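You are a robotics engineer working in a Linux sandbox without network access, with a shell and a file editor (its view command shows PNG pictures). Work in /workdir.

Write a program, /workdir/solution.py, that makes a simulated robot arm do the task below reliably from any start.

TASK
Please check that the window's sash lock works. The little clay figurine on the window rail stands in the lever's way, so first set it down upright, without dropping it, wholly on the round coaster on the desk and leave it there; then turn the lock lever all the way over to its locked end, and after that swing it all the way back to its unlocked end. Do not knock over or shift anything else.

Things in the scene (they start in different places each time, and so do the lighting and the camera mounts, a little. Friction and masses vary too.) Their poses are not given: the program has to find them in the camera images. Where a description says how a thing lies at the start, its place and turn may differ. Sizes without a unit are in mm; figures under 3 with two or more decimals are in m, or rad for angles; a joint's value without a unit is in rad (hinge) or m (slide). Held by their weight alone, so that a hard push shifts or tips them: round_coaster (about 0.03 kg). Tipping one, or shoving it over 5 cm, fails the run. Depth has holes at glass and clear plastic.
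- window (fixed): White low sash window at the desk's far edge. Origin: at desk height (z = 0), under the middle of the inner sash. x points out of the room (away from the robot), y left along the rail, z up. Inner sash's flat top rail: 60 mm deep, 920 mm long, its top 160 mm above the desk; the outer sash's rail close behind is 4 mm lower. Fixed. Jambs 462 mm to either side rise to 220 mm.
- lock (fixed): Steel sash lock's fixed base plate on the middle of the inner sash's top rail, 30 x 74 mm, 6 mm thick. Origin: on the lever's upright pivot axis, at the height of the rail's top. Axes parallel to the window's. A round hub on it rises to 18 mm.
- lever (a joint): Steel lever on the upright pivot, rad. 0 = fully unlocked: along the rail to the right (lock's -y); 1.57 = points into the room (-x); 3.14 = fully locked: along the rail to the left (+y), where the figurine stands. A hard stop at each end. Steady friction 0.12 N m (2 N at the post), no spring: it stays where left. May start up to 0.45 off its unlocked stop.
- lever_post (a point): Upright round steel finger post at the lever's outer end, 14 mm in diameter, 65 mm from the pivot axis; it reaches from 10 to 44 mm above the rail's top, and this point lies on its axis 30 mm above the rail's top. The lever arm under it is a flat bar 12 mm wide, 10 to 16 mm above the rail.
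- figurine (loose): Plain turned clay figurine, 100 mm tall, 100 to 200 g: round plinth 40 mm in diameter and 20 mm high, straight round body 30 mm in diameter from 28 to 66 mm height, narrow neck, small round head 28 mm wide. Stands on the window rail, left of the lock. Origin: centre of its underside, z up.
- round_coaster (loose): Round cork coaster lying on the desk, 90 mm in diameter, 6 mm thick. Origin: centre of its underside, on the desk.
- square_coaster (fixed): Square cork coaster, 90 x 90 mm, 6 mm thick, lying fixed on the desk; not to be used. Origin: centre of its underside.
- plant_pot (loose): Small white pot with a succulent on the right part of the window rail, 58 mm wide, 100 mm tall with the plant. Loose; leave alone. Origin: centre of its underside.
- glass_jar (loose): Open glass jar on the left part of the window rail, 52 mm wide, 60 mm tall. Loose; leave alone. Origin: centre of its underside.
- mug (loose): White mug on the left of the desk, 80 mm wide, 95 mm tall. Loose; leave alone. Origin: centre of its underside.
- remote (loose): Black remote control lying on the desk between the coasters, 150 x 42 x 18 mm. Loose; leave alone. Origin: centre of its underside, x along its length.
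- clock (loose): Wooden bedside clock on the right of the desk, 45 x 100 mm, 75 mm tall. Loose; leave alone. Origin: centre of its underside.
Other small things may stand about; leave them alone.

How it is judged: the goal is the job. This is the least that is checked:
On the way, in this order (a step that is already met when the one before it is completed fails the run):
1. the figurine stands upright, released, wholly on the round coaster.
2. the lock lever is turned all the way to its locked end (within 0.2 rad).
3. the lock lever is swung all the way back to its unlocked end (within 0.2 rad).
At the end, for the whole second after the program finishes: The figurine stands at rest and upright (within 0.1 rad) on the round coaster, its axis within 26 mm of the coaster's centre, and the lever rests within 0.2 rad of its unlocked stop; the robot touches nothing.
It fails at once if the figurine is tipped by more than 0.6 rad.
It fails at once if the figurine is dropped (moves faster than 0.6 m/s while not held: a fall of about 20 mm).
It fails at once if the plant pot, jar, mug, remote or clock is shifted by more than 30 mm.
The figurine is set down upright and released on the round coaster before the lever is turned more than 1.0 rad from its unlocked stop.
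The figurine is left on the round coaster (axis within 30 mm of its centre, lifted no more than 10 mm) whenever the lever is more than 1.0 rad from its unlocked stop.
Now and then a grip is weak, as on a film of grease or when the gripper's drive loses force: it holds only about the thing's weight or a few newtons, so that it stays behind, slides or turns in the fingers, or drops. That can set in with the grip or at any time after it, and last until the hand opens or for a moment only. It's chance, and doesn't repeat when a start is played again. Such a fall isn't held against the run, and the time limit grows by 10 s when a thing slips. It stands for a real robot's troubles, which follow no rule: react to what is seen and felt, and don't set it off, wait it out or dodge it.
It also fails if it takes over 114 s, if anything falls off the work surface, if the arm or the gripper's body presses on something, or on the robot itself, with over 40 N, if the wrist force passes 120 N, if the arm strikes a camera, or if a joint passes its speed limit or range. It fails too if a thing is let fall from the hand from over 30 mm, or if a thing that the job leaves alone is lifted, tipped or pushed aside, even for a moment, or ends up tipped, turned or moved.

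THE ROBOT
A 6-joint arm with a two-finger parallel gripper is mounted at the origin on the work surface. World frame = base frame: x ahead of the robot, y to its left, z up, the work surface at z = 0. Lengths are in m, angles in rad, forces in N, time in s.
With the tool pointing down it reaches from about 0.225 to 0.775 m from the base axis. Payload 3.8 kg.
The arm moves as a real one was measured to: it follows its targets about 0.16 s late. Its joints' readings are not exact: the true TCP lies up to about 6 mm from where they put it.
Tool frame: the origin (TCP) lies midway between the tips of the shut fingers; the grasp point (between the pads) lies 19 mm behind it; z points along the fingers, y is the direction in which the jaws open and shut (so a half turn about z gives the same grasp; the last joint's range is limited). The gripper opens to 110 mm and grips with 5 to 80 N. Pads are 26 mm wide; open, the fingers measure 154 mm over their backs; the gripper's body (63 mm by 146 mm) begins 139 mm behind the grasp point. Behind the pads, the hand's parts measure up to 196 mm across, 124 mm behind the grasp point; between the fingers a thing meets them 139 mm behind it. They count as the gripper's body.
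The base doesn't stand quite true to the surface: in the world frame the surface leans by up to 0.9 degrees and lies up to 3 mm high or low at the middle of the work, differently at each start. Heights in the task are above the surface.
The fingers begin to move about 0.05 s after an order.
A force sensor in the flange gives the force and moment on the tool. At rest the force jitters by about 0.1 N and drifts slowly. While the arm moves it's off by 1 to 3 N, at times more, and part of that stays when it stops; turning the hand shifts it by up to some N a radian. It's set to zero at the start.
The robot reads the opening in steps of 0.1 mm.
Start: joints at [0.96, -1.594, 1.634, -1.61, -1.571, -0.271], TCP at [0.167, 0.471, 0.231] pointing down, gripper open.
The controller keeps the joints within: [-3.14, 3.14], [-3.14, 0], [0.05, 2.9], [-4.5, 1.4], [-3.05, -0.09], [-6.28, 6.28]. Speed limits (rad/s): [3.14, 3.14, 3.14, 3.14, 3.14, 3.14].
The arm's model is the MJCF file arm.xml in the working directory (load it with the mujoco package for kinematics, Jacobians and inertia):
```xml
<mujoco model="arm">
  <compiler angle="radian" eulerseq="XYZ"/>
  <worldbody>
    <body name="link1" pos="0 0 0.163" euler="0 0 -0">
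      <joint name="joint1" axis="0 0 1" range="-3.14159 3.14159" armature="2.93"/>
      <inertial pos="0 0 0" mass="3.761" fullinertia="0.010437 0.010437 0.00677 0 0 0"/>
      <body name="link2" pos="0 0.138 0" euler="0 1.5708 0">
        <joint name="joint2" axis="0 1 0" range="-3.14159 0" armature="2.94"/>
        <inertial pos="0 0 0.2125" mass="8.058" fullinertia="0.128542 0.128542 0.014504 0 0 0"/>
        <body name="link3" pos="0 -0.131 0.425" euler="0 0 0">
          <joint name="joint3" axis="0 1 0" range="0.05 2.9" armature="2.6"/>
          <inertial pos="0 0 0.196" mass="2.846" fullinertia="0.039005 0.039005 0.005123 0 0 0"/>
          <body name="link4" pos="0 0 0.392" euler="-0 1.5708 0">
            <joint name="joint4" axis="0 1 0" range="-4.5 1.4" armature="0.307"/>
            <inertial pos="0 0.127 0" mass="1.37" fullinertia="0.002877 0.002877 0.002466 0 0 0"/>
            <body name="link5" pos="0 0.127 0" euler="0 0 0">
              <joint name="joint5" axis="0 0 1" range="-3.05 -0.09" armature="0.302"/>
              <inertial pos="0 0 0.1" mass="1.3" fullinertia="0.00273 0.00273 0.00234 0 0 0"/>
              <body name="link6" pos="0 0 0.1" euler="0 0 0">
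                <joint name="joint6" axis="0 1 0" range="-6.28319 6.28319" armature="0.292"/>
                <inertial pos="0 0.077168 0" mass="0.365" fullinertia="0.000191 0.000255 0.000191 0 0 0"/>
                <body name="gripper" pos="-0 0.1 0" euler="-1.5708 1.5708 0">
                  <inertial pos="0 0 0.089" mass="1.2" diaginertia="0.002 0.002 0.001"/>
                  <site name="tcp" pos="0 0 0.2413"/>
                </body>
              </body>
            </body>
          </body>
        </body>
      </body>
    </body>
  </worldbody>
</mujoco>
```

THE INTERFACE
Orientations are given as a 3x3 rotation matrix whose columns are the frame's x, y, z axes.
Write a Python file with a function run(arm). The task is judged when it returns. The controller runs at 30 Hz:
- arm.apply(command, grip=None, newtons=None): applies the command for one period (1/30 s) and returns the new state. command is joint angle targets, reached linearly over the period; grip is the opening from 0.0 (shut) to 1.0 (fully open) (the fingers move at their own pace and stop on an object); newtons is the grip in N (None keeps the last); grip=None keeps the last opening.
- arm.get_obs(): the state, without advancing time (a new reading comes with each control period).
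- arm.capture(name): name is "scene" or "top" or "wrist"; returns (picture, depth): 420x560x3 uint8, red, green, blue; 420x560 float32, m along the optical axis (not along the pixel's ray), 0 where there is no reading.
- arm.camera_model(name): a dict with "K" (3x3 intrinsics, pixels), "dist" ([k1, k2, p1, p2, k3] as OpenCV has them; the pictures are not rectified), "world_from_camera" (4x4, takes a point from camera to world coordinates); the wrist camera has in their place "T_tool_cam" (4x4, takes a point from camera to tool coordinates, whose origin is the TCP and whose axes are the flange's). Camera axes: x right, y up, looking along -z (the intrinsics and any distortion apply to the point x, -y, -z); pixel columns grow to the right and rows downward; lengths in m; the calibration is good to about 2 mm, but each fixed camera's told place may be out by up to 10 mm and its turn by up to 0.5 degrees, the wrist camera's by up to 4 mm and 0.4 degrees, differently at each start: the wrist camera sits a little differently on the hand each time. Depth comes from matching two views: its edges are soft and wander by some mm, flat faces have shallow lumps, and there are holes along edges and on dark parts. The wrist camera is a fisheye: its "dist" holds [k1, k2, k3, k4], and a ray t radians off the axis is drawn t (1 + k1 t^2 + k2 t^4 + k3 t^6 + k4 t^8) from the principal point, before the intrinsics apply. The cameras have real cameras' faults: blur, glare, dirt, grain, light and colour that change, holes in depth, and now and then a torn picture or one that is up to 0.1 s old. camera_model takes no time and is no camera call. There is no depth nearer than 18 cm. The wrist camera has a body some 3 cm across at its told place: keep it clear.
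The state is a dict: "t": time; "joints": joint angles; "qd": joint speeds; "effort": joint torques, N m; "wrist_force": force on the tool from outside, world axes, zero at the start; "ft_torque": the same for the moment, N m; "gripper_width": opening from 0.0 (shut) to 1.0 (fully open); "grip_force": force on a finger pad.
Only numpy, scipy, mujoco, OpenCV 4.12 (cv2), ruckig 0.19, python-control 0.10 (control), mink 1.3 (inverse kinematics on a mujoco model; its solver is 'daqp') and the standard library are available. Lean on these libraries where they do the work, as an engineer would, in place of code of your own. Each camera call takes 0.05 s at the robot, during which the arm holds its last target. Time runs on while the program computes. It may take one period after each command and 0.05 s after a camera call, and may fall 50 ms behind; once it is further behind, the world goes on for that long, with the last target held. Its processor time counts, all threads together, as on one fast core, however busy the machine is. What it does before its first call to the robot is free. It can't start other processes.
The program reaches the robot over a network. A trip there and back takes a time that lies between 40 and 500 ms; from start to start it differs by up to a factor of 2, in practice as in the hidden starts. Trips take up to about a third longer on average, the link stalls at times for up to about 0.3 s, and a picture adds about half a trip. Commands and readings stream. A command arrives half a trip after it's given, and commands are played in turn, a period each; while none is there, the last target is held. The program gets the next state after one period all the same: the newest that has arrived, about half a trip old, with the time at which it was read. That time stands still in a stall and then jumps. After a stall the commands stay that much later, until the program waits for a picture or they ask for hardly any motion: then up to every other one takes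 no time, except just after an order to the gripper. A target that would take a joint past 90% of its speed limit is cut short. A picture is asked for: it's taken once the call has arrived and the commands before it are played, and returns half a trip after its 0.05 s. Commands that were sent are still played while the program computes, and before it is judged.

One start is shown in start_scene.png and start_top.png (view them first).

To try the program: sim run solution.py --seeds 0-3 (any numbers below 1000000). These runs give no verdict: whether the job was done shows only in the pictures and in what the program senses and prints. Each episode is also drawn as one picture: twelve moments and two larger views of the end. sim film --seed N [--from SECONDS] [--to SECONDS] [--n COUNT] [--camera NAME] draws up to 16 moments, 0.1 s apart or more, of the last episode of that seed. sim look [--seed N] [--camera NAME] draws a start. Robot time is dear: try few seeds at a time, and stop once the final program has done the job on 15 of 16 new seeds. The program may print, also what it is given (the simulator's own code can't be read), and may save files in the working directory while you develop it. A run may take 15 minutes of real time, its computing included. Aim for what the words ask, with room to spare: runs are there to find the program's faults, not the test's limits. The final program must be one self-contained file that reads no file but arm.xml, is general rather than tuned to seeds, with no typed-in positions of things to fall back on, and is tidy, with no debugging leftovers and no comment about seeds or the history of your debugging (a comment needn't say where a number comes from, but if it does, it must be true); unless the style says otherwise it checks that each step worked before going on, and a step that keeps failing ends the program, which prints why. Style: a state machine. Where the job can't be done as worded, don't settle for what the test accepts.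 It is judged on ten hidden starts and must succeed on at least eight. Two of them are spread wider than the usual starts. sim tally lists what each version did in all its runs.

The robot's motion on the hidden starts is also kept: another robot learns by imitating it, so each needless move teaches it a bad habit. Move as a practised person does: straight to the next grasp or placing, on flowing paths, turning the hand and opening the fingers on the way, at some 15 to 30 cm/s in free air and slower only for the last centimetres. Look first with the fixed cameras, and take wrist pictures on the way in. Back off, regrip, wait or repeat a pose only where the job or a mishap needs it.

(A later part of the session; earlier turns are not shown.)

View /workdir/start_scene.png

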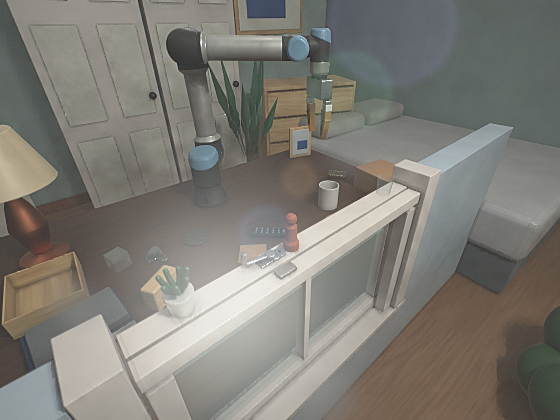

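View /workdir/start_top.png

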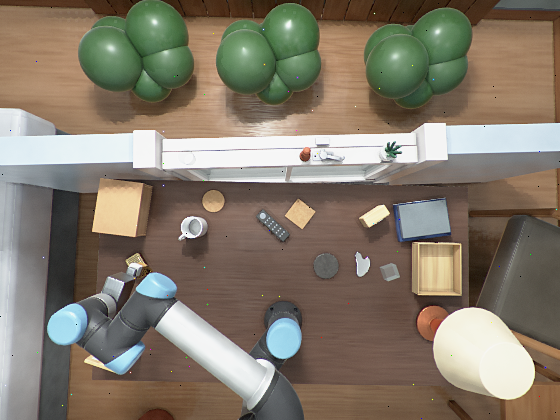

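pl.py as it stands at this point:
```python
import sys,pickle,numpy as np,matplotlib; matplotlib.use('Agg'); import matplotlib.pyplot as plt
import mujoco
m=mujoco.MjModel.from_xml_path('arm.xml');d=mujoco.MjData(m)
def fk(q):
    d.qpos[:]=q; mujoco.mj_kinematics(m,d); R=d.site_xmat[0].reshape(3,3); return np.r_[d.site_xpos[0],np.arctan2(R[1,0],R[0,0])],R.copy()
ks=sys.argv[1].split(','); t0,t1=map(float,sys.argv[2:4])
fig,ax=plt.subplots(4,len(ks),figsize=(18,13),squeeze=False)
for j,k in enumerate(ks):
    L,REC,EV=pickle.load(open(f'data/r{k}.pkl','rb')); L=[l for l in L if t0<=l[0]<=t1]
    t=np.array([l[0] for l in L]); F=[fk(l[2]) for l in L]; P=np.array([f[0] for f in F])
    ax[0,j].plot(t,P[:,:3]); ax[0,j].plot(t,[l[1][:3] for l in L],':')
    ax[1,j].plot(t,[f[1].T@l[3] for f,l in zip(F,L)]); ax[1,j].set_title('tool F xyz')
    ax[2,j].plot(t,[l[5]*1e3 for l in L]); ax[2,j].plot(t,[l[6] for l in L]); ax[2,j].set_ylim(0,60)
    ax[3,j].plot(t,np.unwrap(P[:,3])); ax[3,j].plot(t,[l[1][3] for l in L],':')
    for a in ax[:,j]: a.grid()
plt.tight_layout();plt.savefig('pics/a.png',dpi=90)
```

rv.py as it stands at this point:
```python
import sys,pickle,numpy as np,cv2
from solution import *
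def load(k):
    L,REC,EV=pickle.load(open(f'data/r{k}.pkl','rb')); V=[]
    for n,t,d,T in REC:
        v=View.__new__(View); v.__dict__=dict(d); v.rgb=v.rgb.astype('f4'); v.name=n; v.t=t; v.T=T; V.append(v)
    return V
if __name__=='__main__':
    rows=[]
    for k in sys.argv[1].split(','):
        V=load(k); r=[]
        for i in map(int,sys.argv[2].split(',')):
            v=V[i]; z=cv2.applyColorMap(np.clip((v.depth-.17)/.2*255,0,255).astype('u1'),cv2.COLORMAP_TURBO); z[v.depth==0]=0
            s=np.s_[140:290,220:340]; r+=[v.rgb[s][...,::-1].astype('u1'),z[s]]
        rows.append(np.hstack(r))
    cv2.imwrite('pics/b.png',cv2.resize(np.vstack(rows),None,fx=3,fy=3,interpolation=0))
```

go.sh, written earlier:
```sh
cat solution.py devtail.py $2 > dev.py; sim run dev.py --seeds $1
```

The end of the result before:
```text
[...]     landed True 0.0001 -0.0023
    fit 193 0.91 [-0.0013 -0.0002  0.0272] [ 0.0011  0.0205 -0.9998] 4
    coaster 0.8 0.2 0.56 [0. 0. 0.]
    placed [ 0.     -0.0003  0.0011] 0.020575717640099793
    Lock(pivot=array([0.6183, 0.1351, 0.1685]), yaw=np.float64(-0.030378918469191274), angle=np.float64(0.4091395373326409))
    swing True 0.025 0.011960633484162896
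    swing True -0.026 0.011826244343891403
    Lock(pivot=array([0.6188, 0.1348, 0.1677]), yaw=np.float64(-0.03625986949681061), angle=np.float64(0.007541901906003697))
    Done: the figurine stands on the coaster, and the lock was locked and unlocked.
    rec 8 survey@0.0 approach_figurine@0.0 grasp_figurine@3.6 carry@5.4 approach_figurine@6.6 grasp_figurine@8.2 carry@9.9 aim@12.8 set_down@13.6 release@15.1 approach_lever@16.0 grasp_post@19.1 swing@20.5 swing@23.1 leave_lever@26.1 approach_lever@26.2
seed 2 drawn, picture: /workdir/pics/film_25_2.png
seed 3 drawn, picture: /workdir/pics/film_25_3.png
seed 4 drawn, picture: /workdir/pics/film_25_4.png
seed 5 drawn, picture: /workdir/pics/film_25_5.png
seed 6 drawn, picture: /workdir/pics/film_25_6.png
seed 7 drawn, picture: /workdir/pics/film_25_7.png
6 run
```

```bash
cd /workdir; python pl.py 2,8,6 4.5 12.5; cat > drop.py <<'E'

_s2=Robot.step; ST={'n':0,'at':int.from_bytes(os.urandom(1))%25+32}
def step2(self,pose):
    if EV[-1][0] in('carry','aim') and sum(e[0]=='carry' for e in EV)==1:
        ST['n']+=1
        if ST['at']<=ST['n']<ST['at']+8:
            if ST['n']==ST['at']: print('DROP',self.obs['t'],pose)
            o=self.opening; self.opening=.034; _s2(self,pose); self.opening=o; return
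    _s2(self,pose)
Robot.step=step2
E
sh go.sh 12-15 drop.py
```

View /workdir/pics/a.png

```text
seed 12: ran (11.75 s, 0.18 s of it while the program computed)
  peaks (forces smoothed over 0.04 s; joint_speed as a share of its limit): {'wrist_N': 4.12, 'joint_speed': 0.31}
  printed:
    coaster 0.97 0.52 1.0 [0.423  0.141  0.0064]
    fit 149 0.94 [0.6207 0.1137 0.1679] [0.0022 0.0116 0.9999] 7
    roomy [ 0.423   0.141   0.0354 -1.5608  0.    ] 0.093
    DROP 6.6167 [ 0.4859  0.1325  0.228  -1.5608  0.    ]
    7.4 s: the figurine slipped out of the fingers
    fit 190 1.0 [ 0.5662  0.1199 -0.0024] [ 0.45   -0.0013  0.893 ] 9
    fit 114 0.86 [ 0.5629  0.1239 -0.005 ] [ 0.4516 -0.0636  0.89  ] 25
    coaster 0.96 0.21 1.0 [ 0.0195 -0.003   0.006 ]
    Stopped: there is no room for the hand round the figurine or the coaster.
    rec 9 survey@0.0 approach_figurine@0.0 grasp_figurine@3.6 carry@5.3 search@7.4 approach_figurine@8.0 grasp_figurine@10.3
seed 13: ran (29.92 s, 0.07 s of it while the program computed)
  peaks (forces smoothed over 0.04 s; joint_speed as a share of its limit): {'wrist_N': 5.13, 'joint_speed': 0.73}
  printed:
    coaster 0.81 0.44 1.0 [0.462  0.339  0.0126]
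    fit 158 0.92 [0.6367 0.2297 0.164 ] [-0.0089 -0.0049  0.9999] 6
    roomy [ 0.462   0.339   0.0416 -1.6058  0.    ] 0.037
    DROP 6.3583 [ 0.5675  0.2727  0.2612 -1.6058  0.    ]
    7.2 s: the figurine slipped out of the fingers
    fit 46 0.87 [0.6984 0.4747 0.1498] [-0.958   0.2866 -0.0041] 7
    11.7 s: the wrist camera does not find the figurine
    16.2 s: the wrist camera does not find the figurine
    fit 44 0.34 [0.5081 0.5213 0.0321] [ 0.3643  0.9313 -0.0049] 12
    18.8 s: the wrist camera does not find the figurine
    fit 85 0.19 [0.2542 0.6418 0.0258] [ 0.2466 -0.9609  0.1263] 9
    fit 45 0.73 [0.3011 0.6703 0.0401] [-0.0119 -0.9963 -0.0848] 14
    coaster 0.31 0.12 0.14 [-0.015  -0.0015 -0.0002]
    21.5 s: the figurine has not come to rest
    23.0 s: the wrist camera does not find the figurine
    fit 77 0.29 [0.4733 0.7037 0.0229] [-0.8963  0.258   0.3606] 10
    25.9 s: the wrist camera does not find the figurine
    fit 42 0.62 [0.3118 0.5427 0.033 ] [ 0.0121  0.998  -0.0614] 12
    Stopped: the wrist camera does not find the figurine, 6 times.
    rec 12 survey@0.0 approach_figurine@0.0 grasp_figurine@3.5 carry@5.3 search@7.2 approach_figurine@7.9 search@11.7 approach_figurine@13.5 search@16.2 approach_figurine@16.9 search@18.8 approach_figurine@19.4 approach_figurine@21.5 search@23.0 approach_figurine@23.7 search@25.9 approach_figurine@26.5
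seed 14: ran (12.97 s, 0.16 s of it while the program computed)
  peaks (forces smoothed over 0.04 s; joint_speed as a share of its limit): {'wrist_N': 5.48, 'joint_speed': 0.24}
  printed:
    coaster 0.97 0.55 1.0 [0.336  0.333  0.0131]
    fit 156 0.95 [0.6207 0.0633 0.1633] [-0.0374  0.0116  0.9992] 8
    roomy [ 0.336   0.333   0.0421 -1.5458  0.    ] 0.075
    DROP 6.8833 [ 0.5325  0.1461  0.2564 -1.5458  0.    ]
    7.8 s: the figurine slipped out of the fingers
    fit 109 0.83 [0.4488 0.1623 0.0203] [-0.9859 -0.0093 -0.1669] 5
    fit 194 0.77 [0.3818 0.16   0.0019] [ 0.9496 -0.0107  0.3134] 5
    coaster 0.97 0.17 1.0 [ 0.006  -0.003  -0.0072]
    10.3 s: the figurine has not come to rest
    fit 200 0.92 [0.4786 0.1558 0.0227] [-0.9929  0.0564 -0.1046] 7
    coaster 0.97 0.18 1.0 [0.     0.     0.0002]
    Stopped: there is no room for the hand round the figurine or the coaster.
    rec 11 survey@0.0 approach_figurine@0.0 grasp_figurine@3.9 carry@5.7 search@7.8 approach_figurine@8.5 approach_figurine@10.3 grasp_figurine@11.5
seed 15: ran (12.93 s, 0.14 s of it while the program computed)
  peaks (forces smoothed over 0.04 s; joint_speed as a share of its limit): {'wrist_N': 4.93, 'joint_speed': 0.24}
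  printed:
    coaster 0.97 0.45 1.0 [0.351  0.258  0.0106]
    fit 186 0.99 [0.616  0.0063 0.1623] [ 0.0015 -0.0006  1.    ] 7
    roomy [ 0.351   0.258   0.0396 -1.6308  0.    ] 0.104
    DROP 6.5667 [ 0.4976  0.1188  0.2399 -1.6308  0.    ]
    7.7 s: the figurine slipped out of the fingers
    fit 155 0.75 [0.3995 0.1511 0.0207] [-0.9923  0.0053 -0.124 ] 5
    fit 189 0.67 [0.3311 0.1492 0.0057] [ 0.9562 -0.0352  0.2906] 7
    9.9 s: the wrist camera does not find the figurine
    fit 174 0.72 [0.331  0.151  0.0042] [ 0.9478 -0.0597  0.3134] 5
    fit 171 0.93 [0.426  0.1413 0.0248] [-0.9851  0.1348 -0.1067] 6
    coaster 0.95 0.21 1.0 [ 0.0015  0.0015 -0.0004]
    Stopped: there is no room for the hand round the figurine or the coaster.
    rec 10 survey@0.0 approach_figurine@0.0 grasp_figurine@3.7 carry@5.3 search@7.7 approach_figurine@8.4 search@9.9 approach_figurine@10.5 grasp_figurine@11.6
seed 12 drawn, picture: /workdir/pics/film_29_12.png
seed 13 drawn, picture: /workdir/pics/film_29_13.png
seed 14 drawn, picture: /workdir/pics/film_29_14.png
seed 15 drawn, picture: /workdir/pics/film_29_15.png
4 run
```

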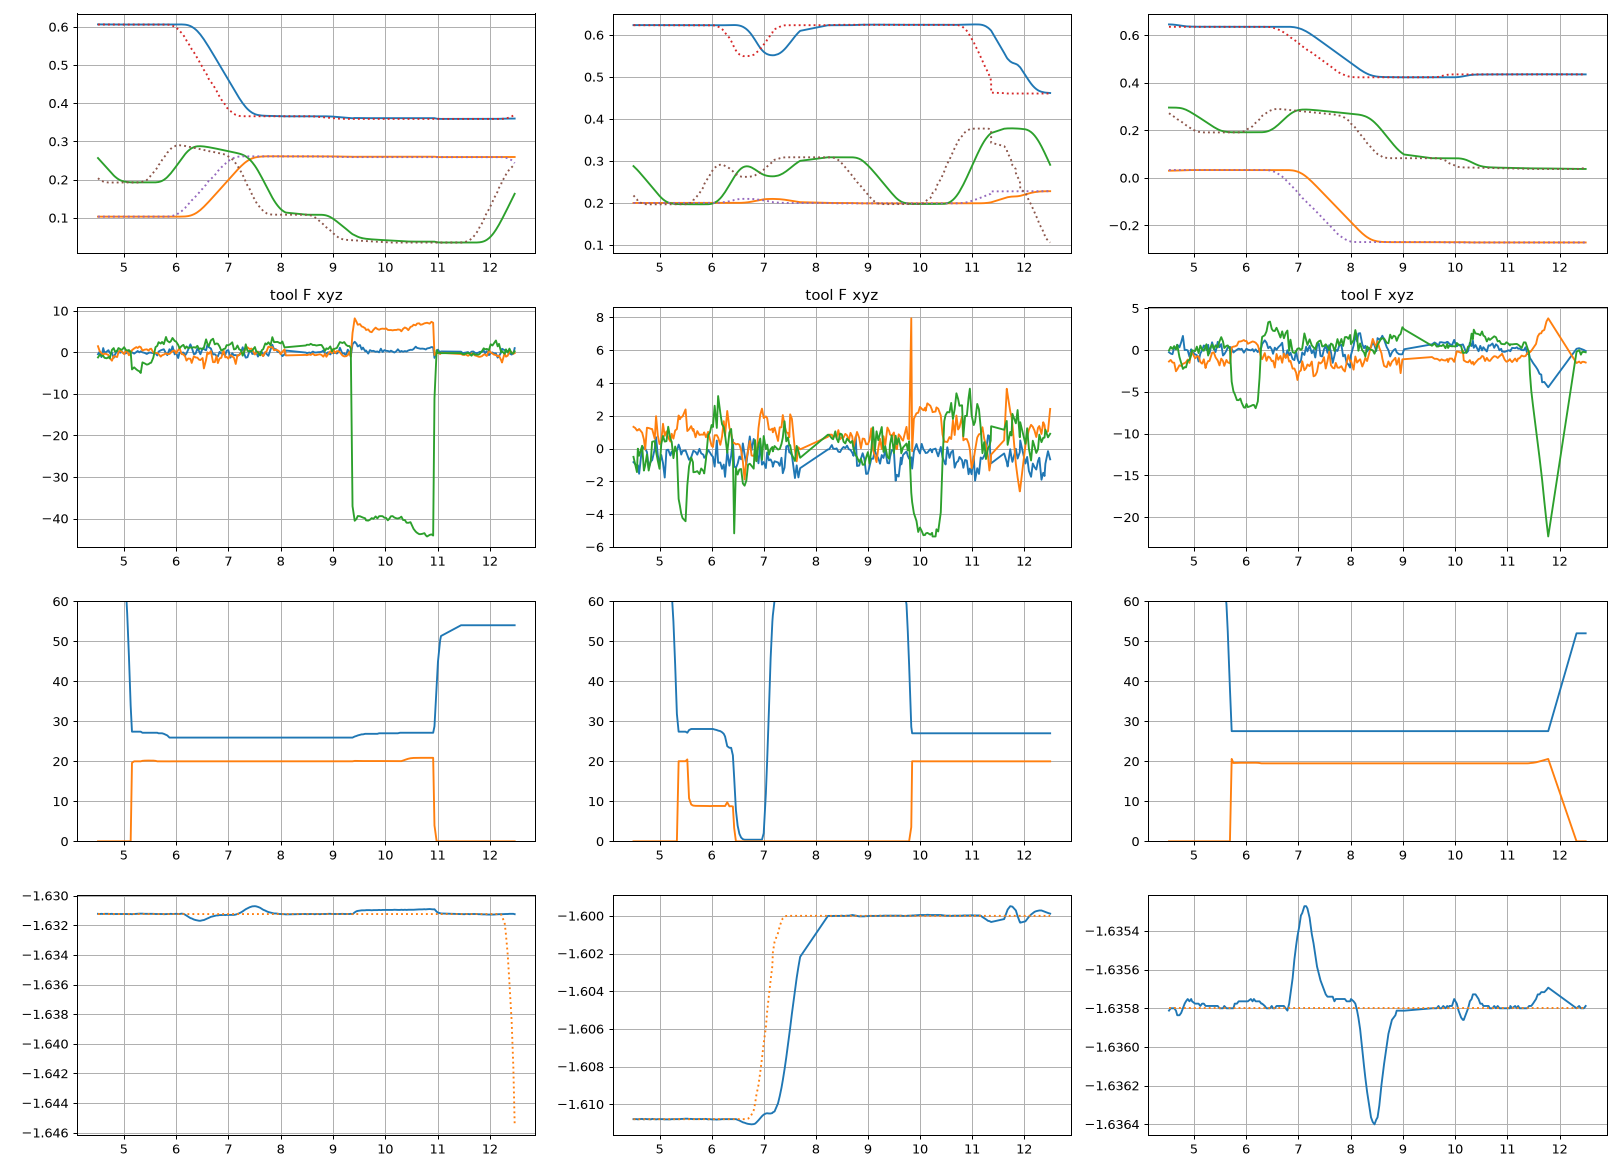

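```bash
cd /workdir; cat > v4.py <<'E'
from rv import *
rows=[]
for k in sys.argv[1].split(','):
    V=[v for v in load(k) if v.name=='wrist'][1:]
    r=[v.rgb[60:330,130:430,::-1].astype('u1') for v in V[:5]]
    rows.append(np.hstack(r+[r[0]*0]*(5-len(r))))
cv2.imwrite('pics/b.png',np.vstack(rows))
E
python v4.py 9,12,11,10; sim film --seed 13 --from 6.3 --to 10 --n 12 --camera top
```

View /workdir/pics/b.png

View /workdir/pics/film_29_13.png

```text
picture: /workdir/pics/part_0_13.png
```

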